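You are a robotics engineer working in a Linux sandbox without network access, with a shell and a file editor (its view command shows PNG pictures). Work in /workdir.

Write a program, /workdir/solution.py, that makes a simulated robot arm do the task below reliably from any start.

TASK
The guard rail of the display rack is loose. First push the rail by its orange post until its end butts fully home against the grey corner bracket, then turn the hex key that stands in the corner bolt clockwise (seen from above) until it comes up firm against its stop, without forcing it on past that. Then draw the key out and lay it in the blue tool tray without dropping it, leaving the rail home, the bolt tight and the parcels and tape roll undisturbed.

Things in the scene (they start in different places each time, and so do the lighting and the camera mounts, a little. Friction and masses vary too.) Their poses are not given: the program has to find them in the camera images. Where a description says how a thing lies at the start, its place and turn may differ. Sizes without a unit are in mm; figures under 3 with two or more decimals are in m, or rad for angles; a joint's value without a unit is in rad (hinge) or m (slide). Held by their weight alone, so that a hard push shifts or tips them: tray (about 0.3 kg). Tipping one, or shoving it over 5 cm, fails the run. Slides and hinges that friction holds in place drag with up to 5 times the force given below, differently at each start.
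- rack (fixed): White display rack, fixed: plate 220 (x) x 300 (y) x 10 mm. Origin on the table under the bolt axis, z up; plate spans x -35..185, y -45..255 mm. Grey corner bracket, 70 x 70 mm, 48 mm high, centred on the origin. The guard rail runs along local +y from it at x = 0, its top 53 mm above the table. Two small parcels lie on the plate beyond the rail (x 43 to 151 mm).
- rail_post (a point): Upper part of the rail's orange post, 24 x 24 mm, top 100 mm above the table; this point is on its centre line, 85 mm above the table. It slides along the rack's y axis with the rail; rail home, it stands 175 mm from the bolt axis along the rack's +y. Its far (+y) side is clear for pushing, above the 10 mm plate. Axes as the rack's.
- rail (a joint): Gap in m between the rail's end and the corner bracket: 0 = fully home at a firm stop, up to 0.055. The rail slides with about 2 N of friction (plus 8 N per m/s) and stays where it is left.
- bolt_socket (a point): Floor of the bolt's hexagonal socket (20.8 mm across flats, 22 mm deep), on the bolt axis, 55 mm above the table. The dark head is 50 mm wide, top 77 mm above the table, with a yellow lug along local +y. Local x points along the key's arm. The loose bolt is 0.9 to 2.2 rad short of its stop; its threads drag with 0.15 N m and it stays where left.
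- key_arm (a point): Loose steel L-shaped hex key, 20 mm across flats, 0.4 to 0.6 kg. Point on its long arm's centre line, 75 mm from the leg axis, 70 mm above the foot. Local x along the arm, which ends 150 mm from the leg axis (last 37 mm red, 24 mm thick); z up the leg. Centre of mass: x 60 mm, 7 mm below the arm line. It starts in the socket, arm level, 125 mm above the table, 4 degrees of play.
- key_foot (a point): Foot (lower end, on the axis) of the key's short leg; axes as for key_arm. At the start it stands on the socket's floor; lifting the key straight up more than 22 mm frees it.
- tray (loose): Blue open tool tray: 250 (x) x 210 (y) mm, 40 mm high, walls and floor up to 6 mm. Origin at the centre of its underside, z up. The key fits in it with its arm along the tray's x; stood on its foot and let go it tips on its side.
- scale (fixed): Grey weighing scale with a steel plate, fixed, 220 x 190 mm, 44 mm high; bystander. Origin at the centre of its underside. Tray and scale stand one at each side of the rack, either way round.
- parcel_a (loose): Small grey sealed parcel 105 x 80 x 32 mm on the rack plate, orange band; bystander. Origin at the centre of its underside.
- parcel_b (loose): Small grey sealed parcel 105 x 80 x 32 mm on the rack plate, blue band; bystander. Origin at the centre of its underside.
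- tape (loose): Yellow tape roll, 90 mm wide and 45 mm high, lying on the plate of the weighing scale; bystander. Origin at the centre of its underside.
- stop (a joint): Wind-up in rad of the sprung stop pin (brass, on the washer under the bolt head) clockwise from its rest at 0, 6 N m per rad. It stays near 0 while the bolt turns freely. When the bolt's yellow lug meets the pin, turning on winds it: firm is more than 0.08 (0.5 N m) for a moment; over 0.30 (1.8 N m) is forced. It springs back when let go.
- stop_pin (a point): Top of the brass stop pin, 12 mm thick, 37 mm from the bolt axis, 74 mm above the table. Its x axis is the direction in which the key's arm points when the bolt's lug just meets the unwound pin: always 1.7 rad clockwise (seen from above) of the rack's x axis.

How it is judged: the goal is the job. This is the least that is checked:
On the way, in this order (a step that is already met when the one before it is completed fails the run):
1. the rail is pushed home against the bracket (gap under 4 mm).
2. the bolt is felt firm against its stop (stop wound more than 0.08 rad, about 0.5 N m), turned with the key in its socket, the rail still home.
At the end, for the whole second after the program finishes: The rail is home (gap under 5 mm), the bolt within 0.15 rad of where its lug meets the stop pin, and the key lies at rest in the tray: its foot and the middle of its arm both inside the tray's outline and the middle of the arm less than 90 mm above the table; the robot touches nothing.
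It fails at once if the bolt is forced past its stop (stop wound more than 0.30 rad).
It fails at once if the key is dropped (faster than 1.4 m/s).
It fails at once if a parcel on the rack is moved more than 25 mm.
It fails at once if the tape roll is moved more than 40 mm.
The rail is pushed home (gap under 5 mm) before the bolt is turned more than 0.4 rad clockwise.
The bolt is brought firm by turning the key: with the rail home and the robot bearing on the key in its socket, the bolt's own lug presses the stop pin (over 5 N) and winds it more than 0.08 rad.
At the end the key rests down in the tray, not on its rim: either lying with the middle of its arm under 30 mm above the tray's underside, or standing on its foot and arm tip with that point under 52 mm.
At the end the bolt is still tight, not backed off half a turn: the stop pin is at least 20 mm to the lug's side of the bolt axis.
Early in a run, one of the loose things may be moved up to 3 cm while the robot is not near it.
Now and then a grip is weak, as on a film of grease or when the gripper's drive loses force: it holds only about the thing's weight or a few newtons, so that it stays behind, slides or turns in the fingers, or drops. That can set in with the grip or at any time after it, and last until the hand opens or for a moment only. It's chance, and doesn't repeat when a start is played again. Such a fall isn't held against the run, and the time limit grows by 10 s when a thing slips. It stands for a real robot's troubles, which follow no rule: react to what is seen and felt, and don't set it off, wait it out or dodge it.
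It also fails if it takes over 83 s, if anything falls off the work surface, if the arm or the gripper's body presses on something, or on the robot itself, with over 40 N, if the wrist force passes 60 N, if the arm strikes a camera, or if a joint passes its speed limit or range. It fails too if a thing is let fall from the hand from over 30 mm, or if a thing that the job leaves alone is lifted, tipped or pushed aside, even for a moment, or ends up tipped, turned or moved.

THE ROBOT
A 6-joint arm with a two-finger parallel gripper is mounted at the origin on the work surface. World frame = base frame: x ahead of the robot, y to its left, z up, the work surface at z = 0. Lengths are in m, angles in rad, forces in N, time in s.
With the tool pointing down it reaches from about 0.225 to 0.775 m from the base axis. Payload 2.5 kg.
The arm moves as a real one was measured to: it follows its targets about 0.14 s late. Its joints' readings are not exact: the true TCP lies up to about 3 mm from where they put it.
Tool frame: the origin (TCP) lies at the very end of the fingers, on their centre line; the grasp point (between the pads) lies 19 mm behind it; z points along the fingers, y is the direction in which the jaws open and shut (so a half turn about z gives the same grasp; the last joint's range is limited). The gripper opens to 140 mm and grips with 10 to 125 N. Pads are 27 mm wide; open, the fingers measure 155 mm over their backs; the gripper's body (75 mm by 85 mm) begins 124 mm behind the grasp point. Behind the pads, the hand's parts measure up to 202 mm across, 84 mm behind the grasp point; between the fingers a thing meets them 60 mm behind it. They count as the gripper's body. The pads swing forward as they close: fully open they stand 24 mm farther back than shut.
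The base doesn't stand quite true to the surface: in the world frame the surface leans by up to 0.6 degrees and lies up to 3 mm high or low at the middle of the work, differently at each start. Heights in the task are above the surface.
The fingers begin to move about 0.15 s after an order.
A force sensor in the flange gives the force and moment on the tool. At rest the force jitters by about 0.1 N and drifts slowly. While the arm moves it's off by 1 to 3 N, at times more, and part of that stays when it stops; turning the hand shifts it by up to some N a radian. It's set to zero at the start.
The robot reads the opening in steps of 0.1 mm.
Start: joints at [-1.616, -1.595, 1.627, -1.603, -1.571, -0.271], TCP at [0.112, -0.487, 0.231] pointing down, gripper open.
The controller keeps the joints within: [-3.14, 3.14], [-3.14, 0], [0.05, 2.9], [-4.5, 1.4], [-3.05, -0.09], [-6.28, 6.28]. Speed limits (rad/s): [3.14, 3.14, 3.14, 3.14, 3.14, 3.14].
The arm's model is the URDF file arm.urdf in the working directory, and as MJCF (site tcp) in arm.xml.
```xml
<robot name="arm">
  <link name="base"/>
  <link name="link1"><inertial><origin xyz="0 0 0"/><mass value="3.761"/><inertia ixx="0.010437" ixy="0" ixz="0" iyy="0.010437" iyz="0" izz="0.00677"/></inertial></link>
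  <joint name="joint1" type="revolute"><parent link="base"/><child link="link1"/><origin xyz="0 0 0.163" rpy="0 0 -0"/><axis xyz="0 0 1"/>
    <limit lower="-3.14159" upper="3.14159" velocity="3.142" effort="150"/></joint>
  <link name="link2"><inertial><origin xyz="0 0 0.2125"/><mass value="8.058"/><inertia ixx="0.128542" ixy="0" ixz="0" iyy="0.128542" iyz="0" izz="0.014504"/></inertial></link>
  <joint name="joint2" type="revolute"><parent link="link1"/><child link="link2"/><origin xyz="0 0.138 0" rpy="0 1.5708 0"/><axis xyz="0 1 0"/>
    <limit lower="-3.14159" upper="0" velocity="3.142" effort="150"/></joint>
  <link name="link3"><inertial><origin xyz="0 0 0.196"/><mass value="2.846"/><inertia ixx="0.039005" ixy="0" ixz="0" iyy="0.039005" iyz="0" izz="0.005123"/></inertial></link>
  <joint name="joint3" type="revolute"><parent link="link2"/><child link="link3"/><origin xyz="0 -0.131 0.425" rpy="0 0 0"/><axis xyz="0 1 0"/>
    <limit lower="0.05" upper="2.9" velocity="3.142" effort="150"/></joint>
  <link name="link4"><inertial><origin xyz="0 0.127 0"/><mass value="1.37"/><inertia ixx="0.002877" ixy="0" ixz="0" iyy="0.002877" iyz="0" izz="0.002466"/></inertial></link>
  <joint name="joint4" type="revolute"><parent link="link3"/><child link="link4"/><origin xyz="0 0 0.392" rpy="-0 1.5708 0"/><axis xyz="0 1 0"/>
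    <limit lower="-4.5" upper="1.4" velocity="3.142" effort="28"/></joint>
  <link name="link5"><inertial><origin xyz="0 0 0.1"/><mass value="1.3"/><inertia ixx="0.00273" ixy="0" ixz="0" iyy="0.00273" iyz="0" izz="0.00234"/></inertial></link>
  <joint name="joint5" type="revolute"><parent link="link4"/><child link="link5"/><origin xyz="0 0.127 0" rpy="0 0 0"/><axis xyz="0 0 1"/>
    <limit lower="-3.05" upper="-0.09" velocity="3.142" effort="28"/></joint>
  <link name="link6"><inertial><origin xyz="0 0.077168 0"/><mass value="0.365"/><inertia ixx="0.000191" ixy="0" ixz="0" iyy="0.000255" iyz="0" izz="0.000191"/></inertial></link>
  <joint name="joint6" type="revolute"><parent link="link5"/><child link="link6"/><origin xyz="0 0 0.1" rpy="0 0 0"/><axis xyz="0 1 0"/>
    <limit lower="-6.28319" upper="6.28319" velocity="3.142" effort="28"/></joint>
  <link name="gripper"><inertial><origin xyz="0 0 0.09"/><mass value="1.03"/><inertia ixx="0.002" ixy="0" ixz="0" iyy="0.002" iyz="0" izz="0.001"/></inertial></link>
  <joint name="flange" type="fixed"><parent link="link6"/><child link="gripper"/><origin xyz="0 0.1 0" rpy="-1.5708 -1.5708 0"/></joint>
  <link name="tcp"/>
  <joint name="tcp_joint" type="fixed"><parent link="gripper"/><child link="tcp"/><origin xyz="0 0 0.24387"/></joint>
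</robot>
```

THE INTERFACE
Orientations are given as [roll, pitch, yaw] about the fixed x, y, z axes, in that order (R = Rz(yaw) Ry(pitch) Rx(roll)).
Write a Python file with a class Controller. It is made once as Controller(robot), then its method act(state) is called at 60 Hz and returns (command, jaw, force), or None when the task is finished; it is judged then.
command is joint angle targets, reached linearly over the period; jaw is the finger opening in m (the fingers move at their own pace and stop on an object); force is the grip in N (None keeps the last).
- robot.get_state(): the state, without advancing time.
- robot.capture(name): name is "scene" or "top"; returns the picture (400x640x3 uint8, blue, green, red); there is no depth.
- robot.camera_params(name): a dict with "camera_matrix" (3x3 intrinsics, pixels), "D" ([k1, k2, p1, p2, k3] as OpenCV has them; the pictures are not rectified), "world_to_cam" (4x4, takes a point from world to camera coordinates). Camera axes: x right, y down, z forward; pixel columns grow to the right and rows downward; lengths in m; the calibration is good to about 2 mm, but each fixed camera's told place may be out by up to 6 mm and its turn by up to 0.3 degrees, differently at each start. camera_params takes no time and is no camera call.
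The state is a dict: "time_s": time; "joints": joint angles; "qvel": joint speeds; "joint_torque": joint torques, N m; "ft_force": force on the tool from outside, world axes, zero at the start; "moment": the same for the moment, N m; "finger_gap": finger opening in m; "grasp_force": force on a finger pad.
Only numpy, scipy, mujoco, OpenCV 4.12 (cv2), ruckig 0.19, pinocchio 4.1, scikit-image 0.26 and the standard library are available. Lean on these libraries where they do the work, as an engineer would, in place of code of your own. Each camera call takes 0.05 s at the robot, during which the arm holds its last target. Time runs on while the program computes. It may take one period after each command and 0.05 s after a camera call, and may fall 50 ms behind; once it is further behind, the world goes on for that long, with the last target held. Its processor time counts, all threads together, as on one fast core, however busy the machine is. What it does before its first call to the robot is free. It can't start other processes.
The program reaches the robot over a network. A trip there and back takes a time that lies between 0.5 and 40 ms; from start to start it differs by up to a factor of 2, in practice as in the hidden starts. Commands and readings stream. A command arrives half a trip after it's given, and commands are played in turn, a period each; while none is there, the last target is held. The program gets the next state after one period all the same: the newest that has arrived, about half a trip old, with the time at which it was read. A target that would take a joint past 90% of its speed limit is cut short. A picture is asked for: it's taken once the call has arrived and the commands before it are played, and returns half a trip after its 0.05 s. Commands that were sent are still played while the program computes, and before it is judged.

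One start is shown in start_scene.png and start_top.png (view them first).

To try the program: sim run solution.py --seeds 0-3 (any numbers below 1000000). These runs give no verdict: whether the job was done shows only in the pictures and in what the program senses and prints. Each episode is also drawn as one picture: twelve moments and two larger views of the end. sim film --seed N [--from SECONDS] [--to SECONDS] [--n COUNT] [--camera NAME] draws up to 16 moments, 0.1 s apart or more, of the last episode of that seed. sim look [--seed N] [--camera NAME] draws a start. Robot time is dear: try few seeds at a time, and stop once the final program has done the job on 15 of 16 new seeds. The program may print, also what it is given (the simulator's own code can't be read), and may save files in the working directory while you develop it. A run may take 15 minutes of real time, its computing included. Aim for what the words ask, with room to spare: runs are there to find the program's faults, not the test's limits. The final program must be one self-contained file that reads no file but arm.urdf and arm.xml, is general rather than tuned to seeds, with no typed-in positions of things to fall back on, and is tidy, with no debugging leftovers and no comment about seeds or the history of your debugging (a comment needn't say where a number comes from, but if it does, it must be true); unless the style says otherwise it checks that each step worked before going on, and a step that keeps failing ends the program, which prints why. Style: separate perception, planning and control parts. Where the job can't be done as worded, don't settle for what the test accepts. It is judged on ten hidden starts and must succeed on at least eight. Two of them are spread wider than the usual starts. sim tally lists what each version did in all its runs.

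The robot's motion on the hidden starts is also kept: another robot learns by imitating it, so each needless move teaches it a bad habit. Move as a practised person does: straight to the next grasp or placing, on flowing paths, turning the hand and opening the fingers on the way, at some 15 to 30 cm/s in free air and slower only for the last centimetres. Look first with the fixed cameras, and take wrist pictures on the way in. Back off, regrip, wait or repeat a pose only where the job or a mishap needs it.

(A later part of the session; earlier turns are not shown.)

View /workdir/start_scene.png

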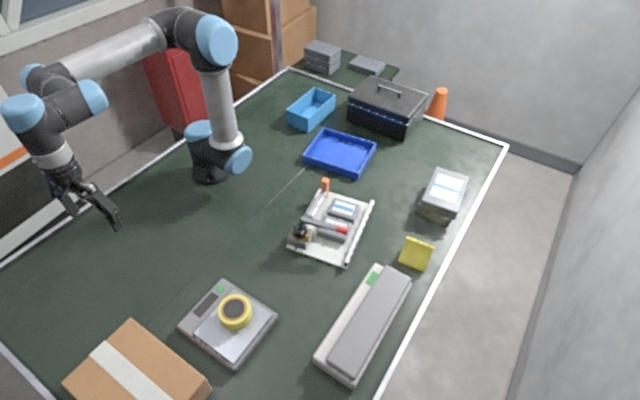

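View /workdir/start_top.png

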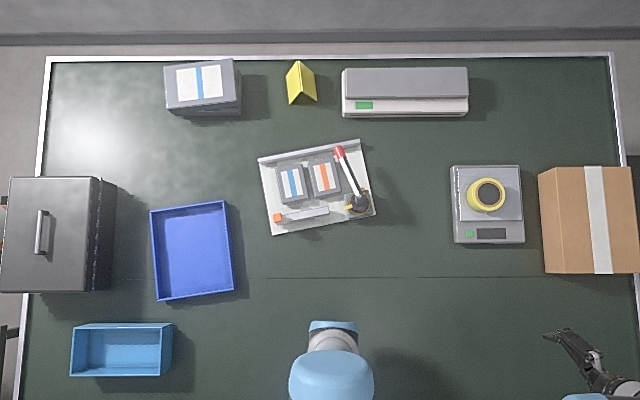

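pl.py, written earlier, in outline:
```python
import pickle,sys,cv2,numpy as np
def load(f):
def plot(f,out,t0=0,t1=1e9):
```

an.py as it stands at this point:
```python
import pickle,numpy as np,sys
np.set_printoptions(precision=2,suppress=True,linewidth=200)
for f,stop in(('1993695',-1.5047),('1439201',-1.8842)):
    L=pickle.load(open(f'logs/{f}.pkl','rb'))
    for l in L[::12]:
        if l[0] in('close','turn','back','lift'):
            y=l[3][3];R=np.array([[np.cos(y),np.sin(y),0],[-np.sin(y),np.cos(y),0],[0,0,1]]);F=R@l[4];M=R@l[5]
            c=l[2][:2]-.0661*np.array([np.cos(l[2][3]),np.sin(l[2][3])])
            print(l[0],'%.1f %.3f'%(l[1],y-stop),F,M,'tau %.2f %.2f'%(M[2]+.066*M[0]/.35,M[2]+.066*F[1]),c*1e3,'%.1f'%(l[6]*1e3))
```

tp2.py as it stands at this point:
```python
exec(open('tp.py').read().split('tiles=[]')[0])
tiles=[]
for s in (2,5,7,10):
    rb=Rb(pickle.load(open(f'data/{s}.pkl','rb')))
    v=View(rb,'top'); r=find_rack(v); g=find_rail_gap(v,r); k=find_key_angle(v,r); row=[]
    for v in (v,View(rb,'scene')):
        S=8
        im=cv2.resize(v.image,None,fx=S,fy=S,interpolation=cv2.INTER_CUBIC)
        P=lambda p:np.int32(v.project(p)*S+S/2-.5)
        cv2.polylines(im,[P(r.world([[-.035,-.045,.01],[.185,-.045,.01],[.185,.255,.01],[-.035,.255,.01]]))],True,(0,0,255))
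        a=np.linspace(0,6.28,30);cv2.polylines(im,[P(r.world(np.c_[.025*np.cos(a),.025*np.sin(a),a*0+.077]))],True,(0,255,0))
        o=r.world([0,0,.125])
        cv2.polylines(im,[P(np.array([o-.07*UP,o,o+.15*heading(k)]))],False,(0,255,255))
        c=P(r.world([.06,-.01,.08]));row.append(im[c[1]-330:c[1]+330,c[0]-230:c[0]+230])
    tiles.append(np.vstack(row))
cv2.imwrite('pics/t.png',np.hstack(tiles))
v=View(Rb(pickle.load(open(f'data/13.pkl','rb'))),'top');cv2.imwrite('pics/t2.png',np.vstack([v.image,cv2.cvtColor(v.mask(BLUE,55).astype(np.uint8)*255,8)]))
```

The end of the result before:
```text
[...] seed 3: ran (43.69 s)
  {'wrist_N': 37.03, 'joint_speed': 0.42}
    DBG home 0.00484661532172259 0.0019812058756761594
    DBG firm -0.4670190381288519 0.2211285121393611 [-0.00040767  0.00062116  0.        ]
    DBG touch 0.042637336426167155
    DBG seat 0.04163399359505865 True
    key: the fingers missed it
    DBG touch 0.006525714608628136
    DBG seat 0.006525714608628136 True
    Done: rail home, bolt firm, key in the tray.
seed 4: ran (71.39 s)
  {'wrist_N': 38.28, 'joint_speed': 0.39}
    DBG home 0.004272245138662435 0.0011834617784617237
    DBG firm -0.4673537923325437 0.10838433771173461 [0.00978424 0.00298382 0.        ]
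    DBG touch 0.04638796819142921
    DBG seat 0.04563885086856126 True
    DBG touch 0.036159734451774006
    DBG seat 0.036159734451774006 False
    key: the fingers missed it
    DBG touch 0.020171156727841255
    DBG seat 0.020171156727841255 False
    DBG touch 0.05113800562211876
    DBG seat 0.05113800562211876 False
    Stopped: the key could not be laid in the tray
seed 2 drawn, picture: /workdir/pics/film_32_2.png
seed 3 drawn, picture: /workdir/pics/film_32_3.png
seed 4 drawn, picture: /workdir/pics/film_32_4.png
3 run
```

```bash
cd /workdir; cat > tk.py <<'E'
import pickle,time,sys
exec(open('solution.py').read())
class Rb:
    def __init__(s,p): s.p=p
    def capture(s,n): return s.p[1]
    def camera_params(s,n): return s.p[2]
V=lambda p:View(Rb(p),p[0])
tiles=[];np.set_printoptions(precision=3,suppress=True)
for s in sys.argv[1:]:
    P=pickle.load(open(f'logs/{s}.pics','rb'))
    top,sc=V(P[0]),V(P[1]); r=find_rack(top);k=find_key_angle(top,r);a,h=socketed(KEY_RED)
    f=KeyFinder(top,sc,r.world([0,0,h])+a*heading(k)); tray=find_tray(top); last=-9
    for i in range(2,len(P)-1):
        if P[i][0]=='top' and P[i+1][0]=='scene' and P[i][3]-last>1:
            last=P[i][3]; A,B=V(P[i]),V(P[i+1]); t=time.process_time(); key=f.find(A,B); t=time.process_time()-t
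            tr=fit_tray(A,tray) or tray
            print(s,'%.1f'%last,'%.2fs'%t,f.scene_shift,key,key and lies_in_tray(key,tr))
            row=[]
            for v,sh in((A,0),(B,f.scene_shift)):
                S=3;im=cv2.resize(v.image,None,fx=S,fy=S,interpolation=cv2.INTER_CUBIC);Q=lambda p:np.int32((v.project(p)+sh)*S+1)
                if key: cv2.polylines(im,[Q(np.array([key.foot,key.point(0),key.point(.15)]))],False,(0,255,255))
                c=Q(key.point(.07) if key else tr.world([0,0,0]));im=cv2.copyMakeBorder(im,150,150,150,150,0);row.append(im[c[1]:c[1]+300,c[0]:c[0]+300])
            tiles.append(np.hstack(row))
while len(tiles)%3: tiles.append(tiles[0]*0)
cv2.imwrite('pics/t.png',np.vstack([np.hstack(tiles[i:i+3]) for i in range(0,len(tiles),3)]))
E
python tk.py s2 s3 s4; python pl.py logs/s4.pkl pics/p1.png 3 24
```

View /workdir/pics/t.png

View /workdir/pics/p1.png

```text
s2 20.7 0.14s [-1.645  0.465] KeyPose(red=array([0.467, 0.395, 0.012]), arm=array([-0.734,  0.214, -0.644]), leg=array([-0.67 , -0.075,  0.739])) False
s2 33.9 0.10s [-1.645  0.465] KeyPose(red=array([0.478, 0.394, 0.012]), arm=array([-0.805,  0.067, -0.589]), leg=array([-0.589, -0.211,  0.78 ])) False
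s2 46.1 0.09s [-1.645  0.465] KeyPose(red=array([0.48 , 0.395, 0.012]), arm=array([-0.797,  0.131, -0.589]), leg=array([ 0.604,  0.163, -0.78 ])) False
s2 59.1 0.09s [-1.645  0.465] KeyPose(red=array([0.458, 0.38 , 0.012]), arm=array([-0.844,  0.07 , -0.531]), leg=array([ 0.49 , -0.301, -0.818])) False
s2 71.7 0.09s [-1.645  0.465] KeyPose(red=array([0.458, 0.387, 0.012]), arm=array([-0.846,  0.037, -0.531]), leg=array([ 0.524,  0.236, -0.818])) False
s3 21.1 0.08s [-0.408  1.956] KeyPose(red=array([0.375, 0.433, 0.012]), arm=array([-0.749,  0.154, -0.644]), leg=array([-0.662, -0.128,  0.739])) False
s3 29.1 0.09s [-0.408  1.956] KeyPose(red=array([0.374, 0.405, 0.012]), arm=array([-0.948,  0.318,  0.   ]), leg=array([-0.225, -0.67 ,  0.707])) False
s3 42.1 0.08s [-0.408  1.956] KeyPose(red=array([0.38 , 0.447, 0.012]), arm=array([-0.997, -0.08 ,  0.   ]), leg=array([-0.08 ,  0.997,  0.   ])) True
s4 21.7 0.08s [1.257 1.018] KeyPose(red=array([0.459, 0.434, 0.012]), arm=array([-0.802,  0.099, -0.589]), leg=array([ 0.585, -0.072, -0.808])) False
s4 35.6 0.08s [1.257 1.018] KeyPose(red=array([0.467, 0.426, 0.012]), arm=array([-0.847,  0.003, -0.531]), leg=array([ 0.458, -0.501, -0.734])) False
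s4 43.8 0.08s [1.257 1.018] KeyPose(red=array([0.467, 0.426, 0.012]), arm=array([-0.846,  0.037, -0.531]), leg=array([ 0.531, -0.023, -0.847])) False
s4 57.2 0.08s [1.257 1.018] KeyPose(red=array([0.466, 0.427, 0.012]), arm=array([-0.846,  0.037, -0.531]), leg=array([ 0.531, -0.023, -0.847])) False
s4 69.8 0.08s [1.257 1.018] KeyPose(red=array([0.468, 0.417, 0.012]), arm=array([-0.847,  0.003, -0.531]), leg=array([ 0.458, -0.501, -0.734])) False
```

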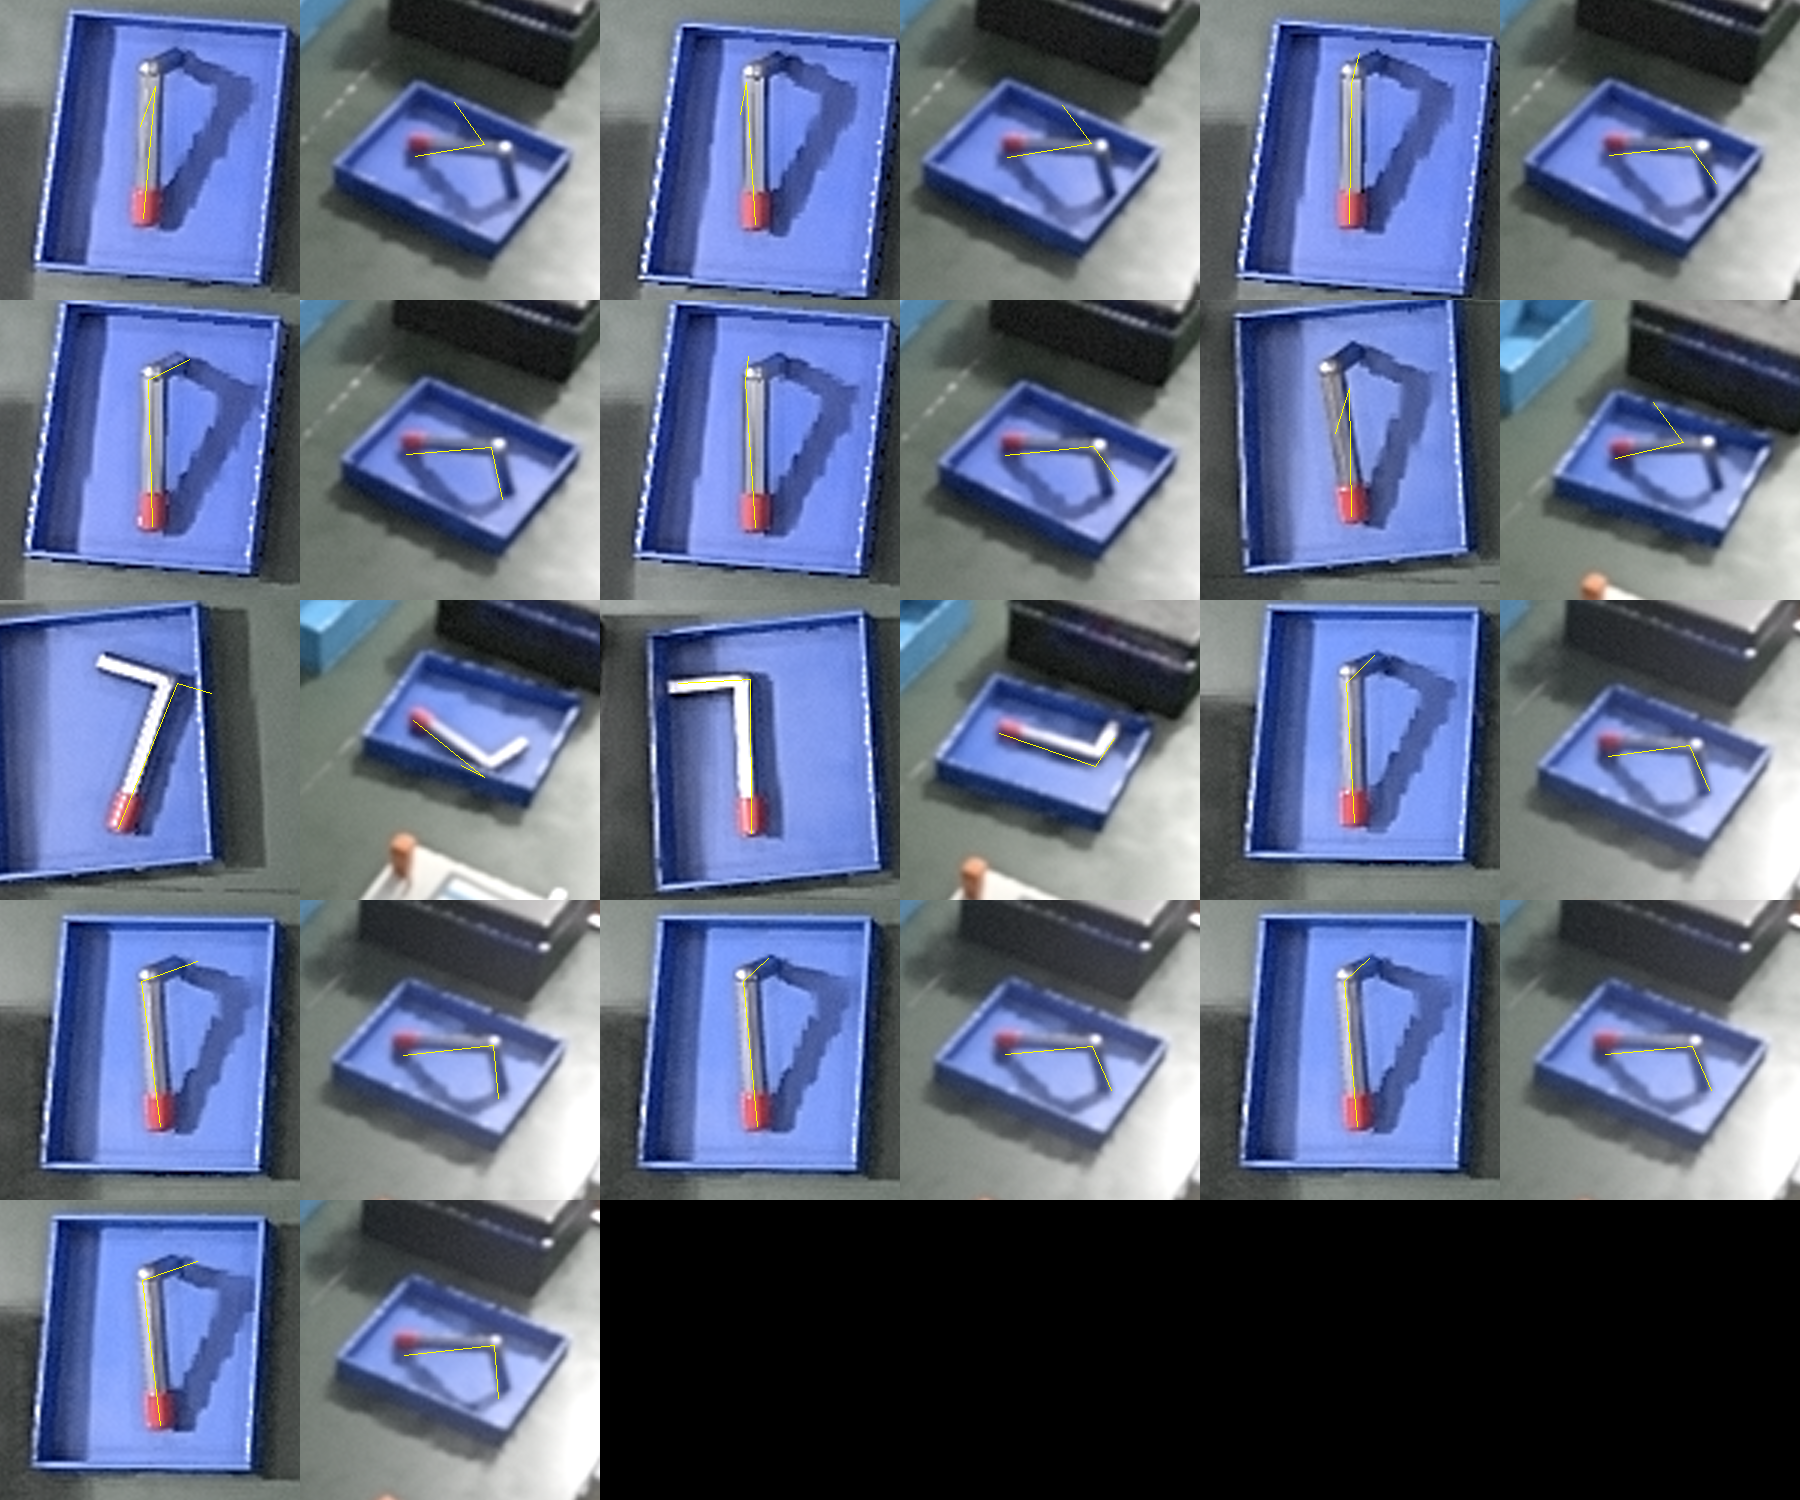

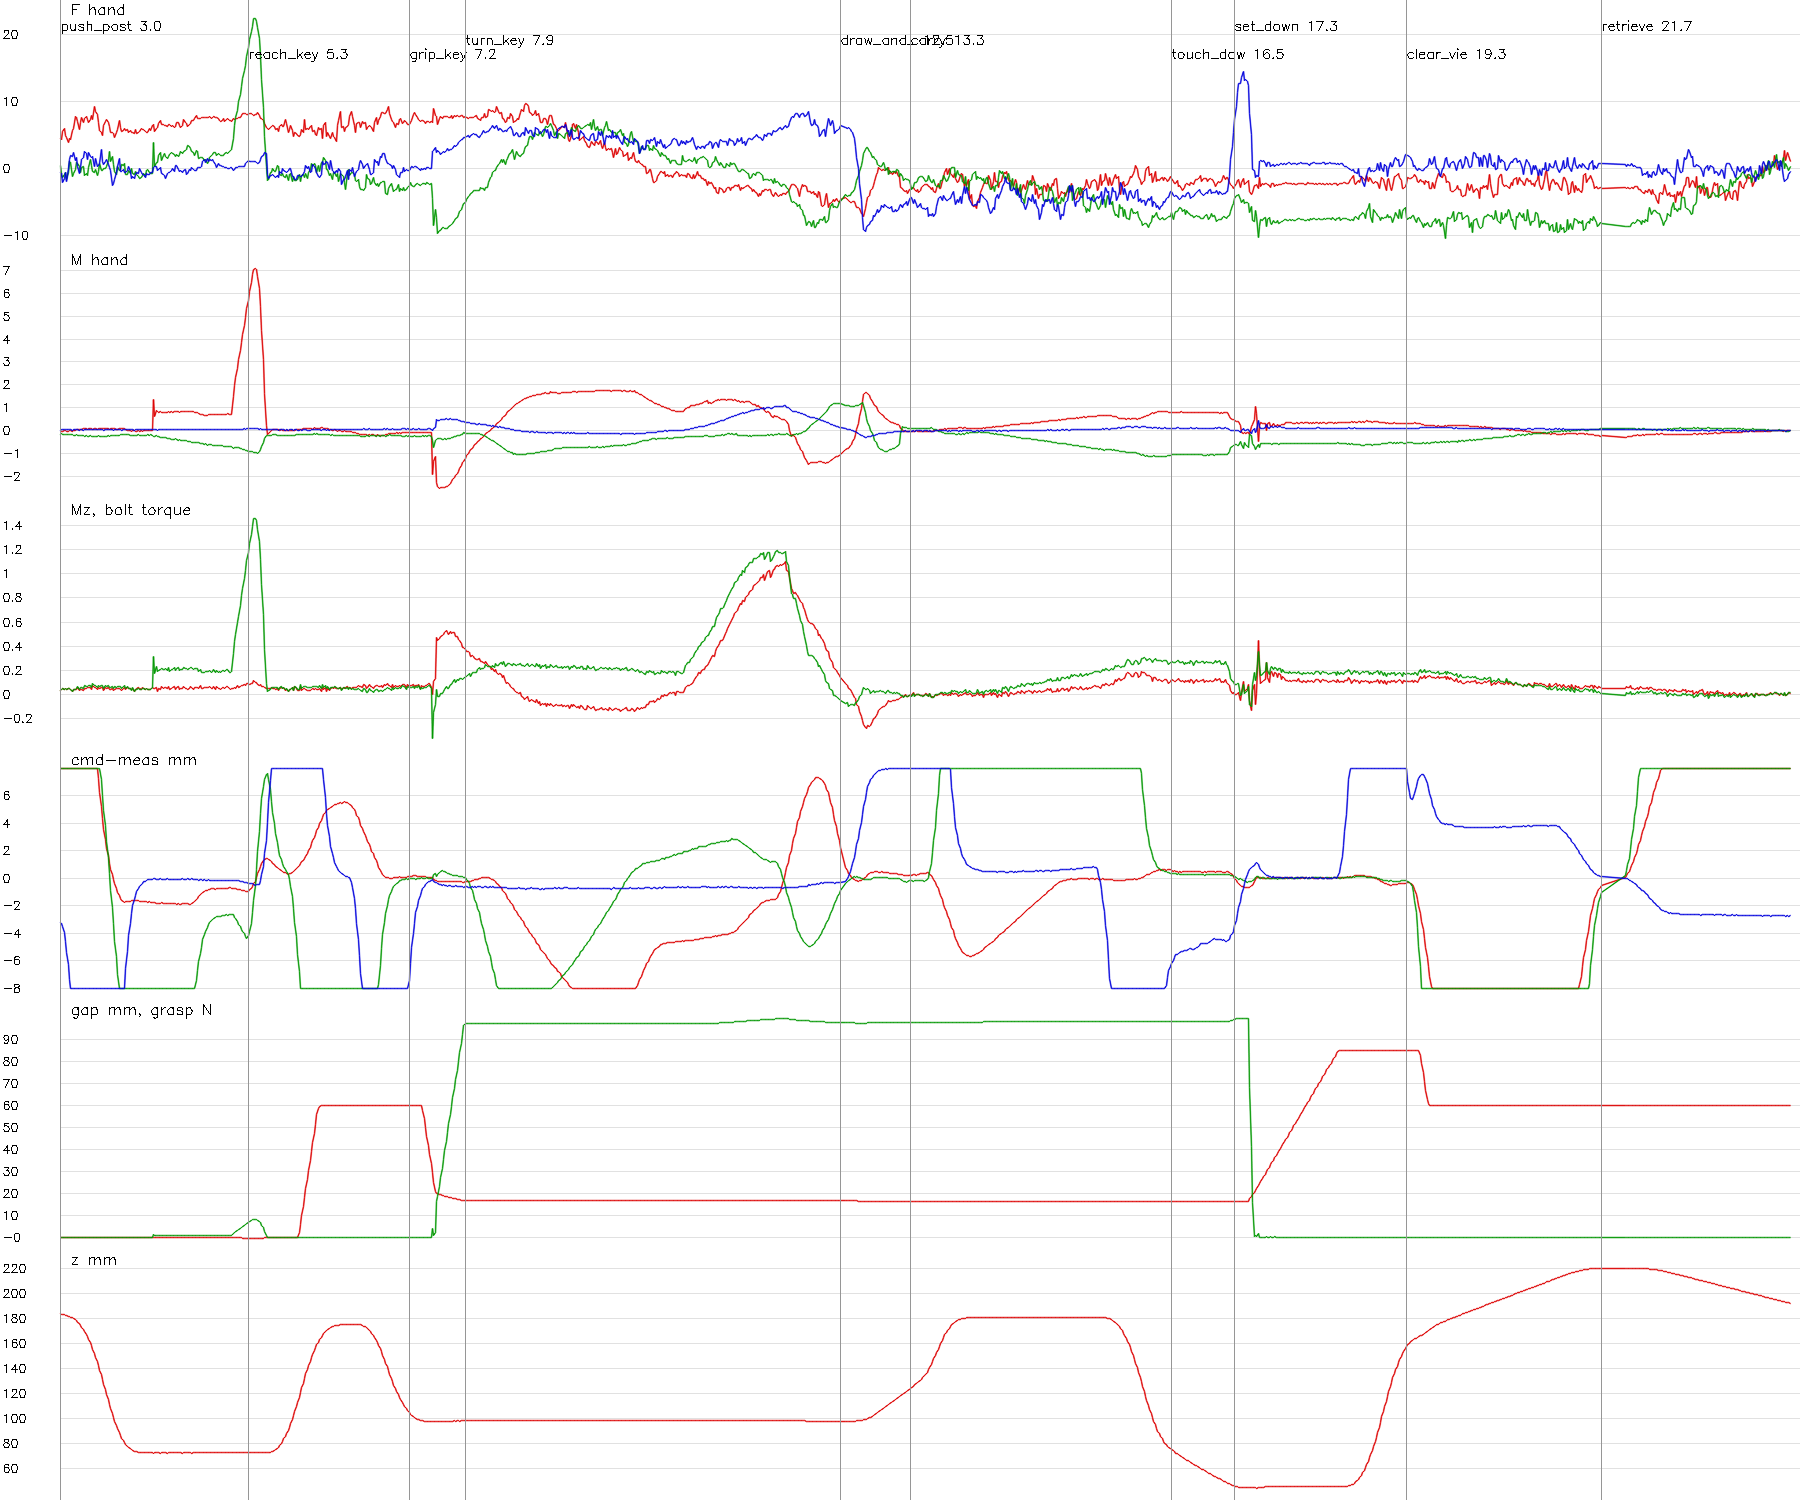

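```bash
cd /workdir; cat > an.py <<'E'
import numpy as np,sys
from pl import load
np.set_printoptions(precision=2,suppress=True,linewidth=200)
for f in sys.argv[1:]:
    L=[l for l in load(f'logs/{f}.pkl') if l[0]=='turn_key']; ym=min(l[3][3] for l in L); print(f)
    for l in L[::5]:
        y=l[3][3];R=np.array([[np.cos(y),np.sin(y),0],[-np.sin(y),np.cos(y),0],[0,0,1]]);F=R@l[4];M=R@l[5]
        if y-ym<.62: print('%.2f %.3f'%(l[1],y-ym),F,M,'tau %.2f %.2f'%(M[2]+.066*M[0]/.344,M[2]+.066*F[1]),'%.1f'%(l[6]*1e3))
E
python an.py s3 s4
```

```text
s3
9.71 0.584 [ 2.17 -1.62  3.8 ] [-0.42 -0.22  0.26] tau 0.19 0.16 16.1
9.79 0.543 [ 1.06 -1.36  3.5 ] [-0.36 -0.18  0.28] tau 0.21 0.19 16.1
9.88 0.504 [ 2.16 -0.5   3.49] [-0.34 -0.18  0.27] tau 0.20 0.24 16.1
9.96 0.466 [ 2.31 -0.42  3.14] [-0.31 -0.17  0.25] tau 0.19 0.23 16.1
10.04 0.428 [ 0.77 -0.53  2.91] [-0.29 -0.2   0.24] tau 0.18 0.21 16.1
10.12 0.391 [ 1.03 -0.5   3.14] [-0.17 -0.11  0.34] tau 0.31 0.31 16.1
10.21 0.354 [1.64 0.24 3.28] [-0.11 -0.13  0.4 ] tau 0.38 0.42 16.1
10.29 0.316 [2.97 0.3  4.14] [-0.13 -0.15  0.48] tau 0.45 0.50 16.1
10.38 0.279 [ 0.94 -0.52  3.08] [-0.06 -0.15  0.56] tau 0.55 0.53 16.1
10.46 0.241 [ 2.51 -1.07  3.36] [-0.   -0.16  0.66] tau 0.66 0.59 16.1
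10.54 0.204 [1.23 0.58 4.2 ] [ 0.07 -0.2   0.76] tau 0.78 0.80 16.1
10.62 0.167 [2.4  0.93 2.08] [ 0.1  -0.17  0.85] tau 0.87 0.91 16.1
10.71 0.129 [1.25 1.63 3.26] [ 0.1  -0.21  0.96] tau 0.97 1.06 16.1
10.79 0.094 [1.34 0.15 3.6 ] [ 0.1  -0.17  1.02] tau 1.03 1.03 16.1
10.88 0.065 [1.64 1.22 4.48] [ 0.13 -0.22  1.06] tau 1.09 1.14 16.1
10.96 0.041 [1.5  0.52 4.78] [ 0.07 -0.19  1.09] tau 1.10 1.12 16.1
11.04 0.022 [1.63 0.77 5.09] [ 0.03 -0.16  1.16] tau 1.17 1.21 16.1
11.12 0.007 [0.72 0.6  4.4 ] [-0.08 -0.12  1.12] tau 1.10 1.16 16.1
11.21 0.000 [1.18 0.31 5.13] [-0.2  -0.13  1.05] tau 1.01 1.07 16.1
11.29 0.013 [ 1.7  -1.44  4.67] [-0.46 -0.08  0.85] tau 0.76 0.75 16.1
11.38 0.049 [ 0.37 -1.54  5.75] [-0.6  -0.03  0.71] tau 0.59 0.61 16.1
11.46 0.104 [ 1.56 -3.49  4.56] [-0.73  0.13  0.49] tau 0.35 0.26 16.1
11.54 0.172 [ 0.8  -2.25  3.67] [-0.33  0.15  0.39] tau 0.33 0.24 16.1
11.62 0.247 [ 0.39 -0.37  1.7 ] [-0.05  0.22  0.25] tau 0.24 0.23 16.1
11.71 0.319 [ 0.01 -0.64  2.71] [0.08 0.29 0.12] tau 0.13 0.07 16.1
11.79 0.380 [ 0.33 -0.95  1.72] [0.18 0.38 0.03] tau 0.07 -0.03 16.1
s4
10.26 0.588 [-1.1   2.67  4.04] [ 1.15 -0.34 -0.04] tau 0.18 0.14 16.8
10.34 0.547 [-0.39  2.    3.63] [ 1.01 -0.33 -0.  ] tau 0.19 0.13 16.8
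10.43 0.508 [-1.07  1.17  3.9 ] [ 0.89 -0.32  0.01] tau 0.18 0.09 16.8
10.51 0.470 [-0.74  0.67  3.43] [ 0.86 -0.3   0.02] tau 0.19 0.07 16.8
10.59 0.433 [-0.97  1.12  3.6 ] [ 0.97 -0.25  0.05] tau 0.24 0.13 16.8
10.68 0.395 [-1.46  1.15  4.65] [ 1.11 -0.24  0.09] tau 0.31 0.17 16.8
10.76 0.358 [-1.08  1.33  3.26] [ 1.15 -0.27  0.18] tau 0.40 0.27 16.8
10.84 0.320 [-1.55  1.52  3.46] [ 1.27 -0.22  0.23] tau 0.47 0.33 16.8
10.93 0.283 [-2.31  0.94  3.07] [ 1.24 -0.25  0.32] tau 0.56 0.38 16.8
11.01 0.245 [-2.8   0.48  4.01] [ 1.33 -0.21  0.43] tau 0.68 0.46 16.8
11.09 0.208 [-2.95  0.86  4.06] [ 1.33 -0.16  0.52] tau 0.78 0.58 16.8
11.18 0.171 [-2.81  0.74  4.04] [ 1.32 -0.16  0.65] tau 0.90 0.69 16.8
11.26 0.134 [-3.22 -0.4   4.2 ] [ 1.26 -0.19  0.75] tau 0.99 0.72 16.8
11.34 0.100 [-2.42 -0.66  4.23] [ 1.28 -0.21  0.82] tau 1.06 0.78 16.8
11.43 0.071 [-3.15 -0.68  4.64] [ 1.17 -0.21  0.9 ] tau 1.13 0.86 16.8
11.51 0.049 [-4.01 -0.71  4.64] [ 1.02 -0.2   0.97] tau 1.17 0.92 16.8
11.59 0.032 [-3.19 -1.58  5.26] [ 0.85 -0.17  1.02] tau 1.18 0.91 16.8
11.68 0.018 [-3.79 -1.5   5.52] [ 0.65 -0.14  1.04] tau 1.16 0.94 16.8
11.76 0.005 [-3.91 -2.68  5.89] [ 0.51 -0.16  1.07] tau 1.17 0.89 16.8
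11.84 0.001 [-3.39 -3.09  6.34] [ 0.26 -0.16  1.02] tau 1.07 0.82 16.8
11.93 0.016 [-2.44 -5.22  8.25] [-0.28 -0.16  0.85] tau 0.79 0.50 16.8
12.01 0.054 [-2.35 -6.21  8.28] [-0.91 -0.08  0.76] tau 0.58 0.35 16.8
12.09 0.111 [-3.42 -7.9   8.47] [-1.46  0.12  0.61] tau 0.33 0.08 16.8
12.18 0.181 [-3.66 -8.71  6.62] [-1.38  0.39  0.55] tau 0.29 -0.02 16.8
12.26 0.256 [-5.57 -7.64  5.69] [-1.37  0.67  0.45] tau 0.19 -0.05 16.8
12.34 0.327 [-5.15 -6.28  7.11] [-1.35  1.04  0.31] tau 0.05 -0.11 16.8
12.43 0.386 [-4.49 -5.71  5.76] [-1.13  1.21  0.2 ] tau -0.02 -0.18 16.8
```

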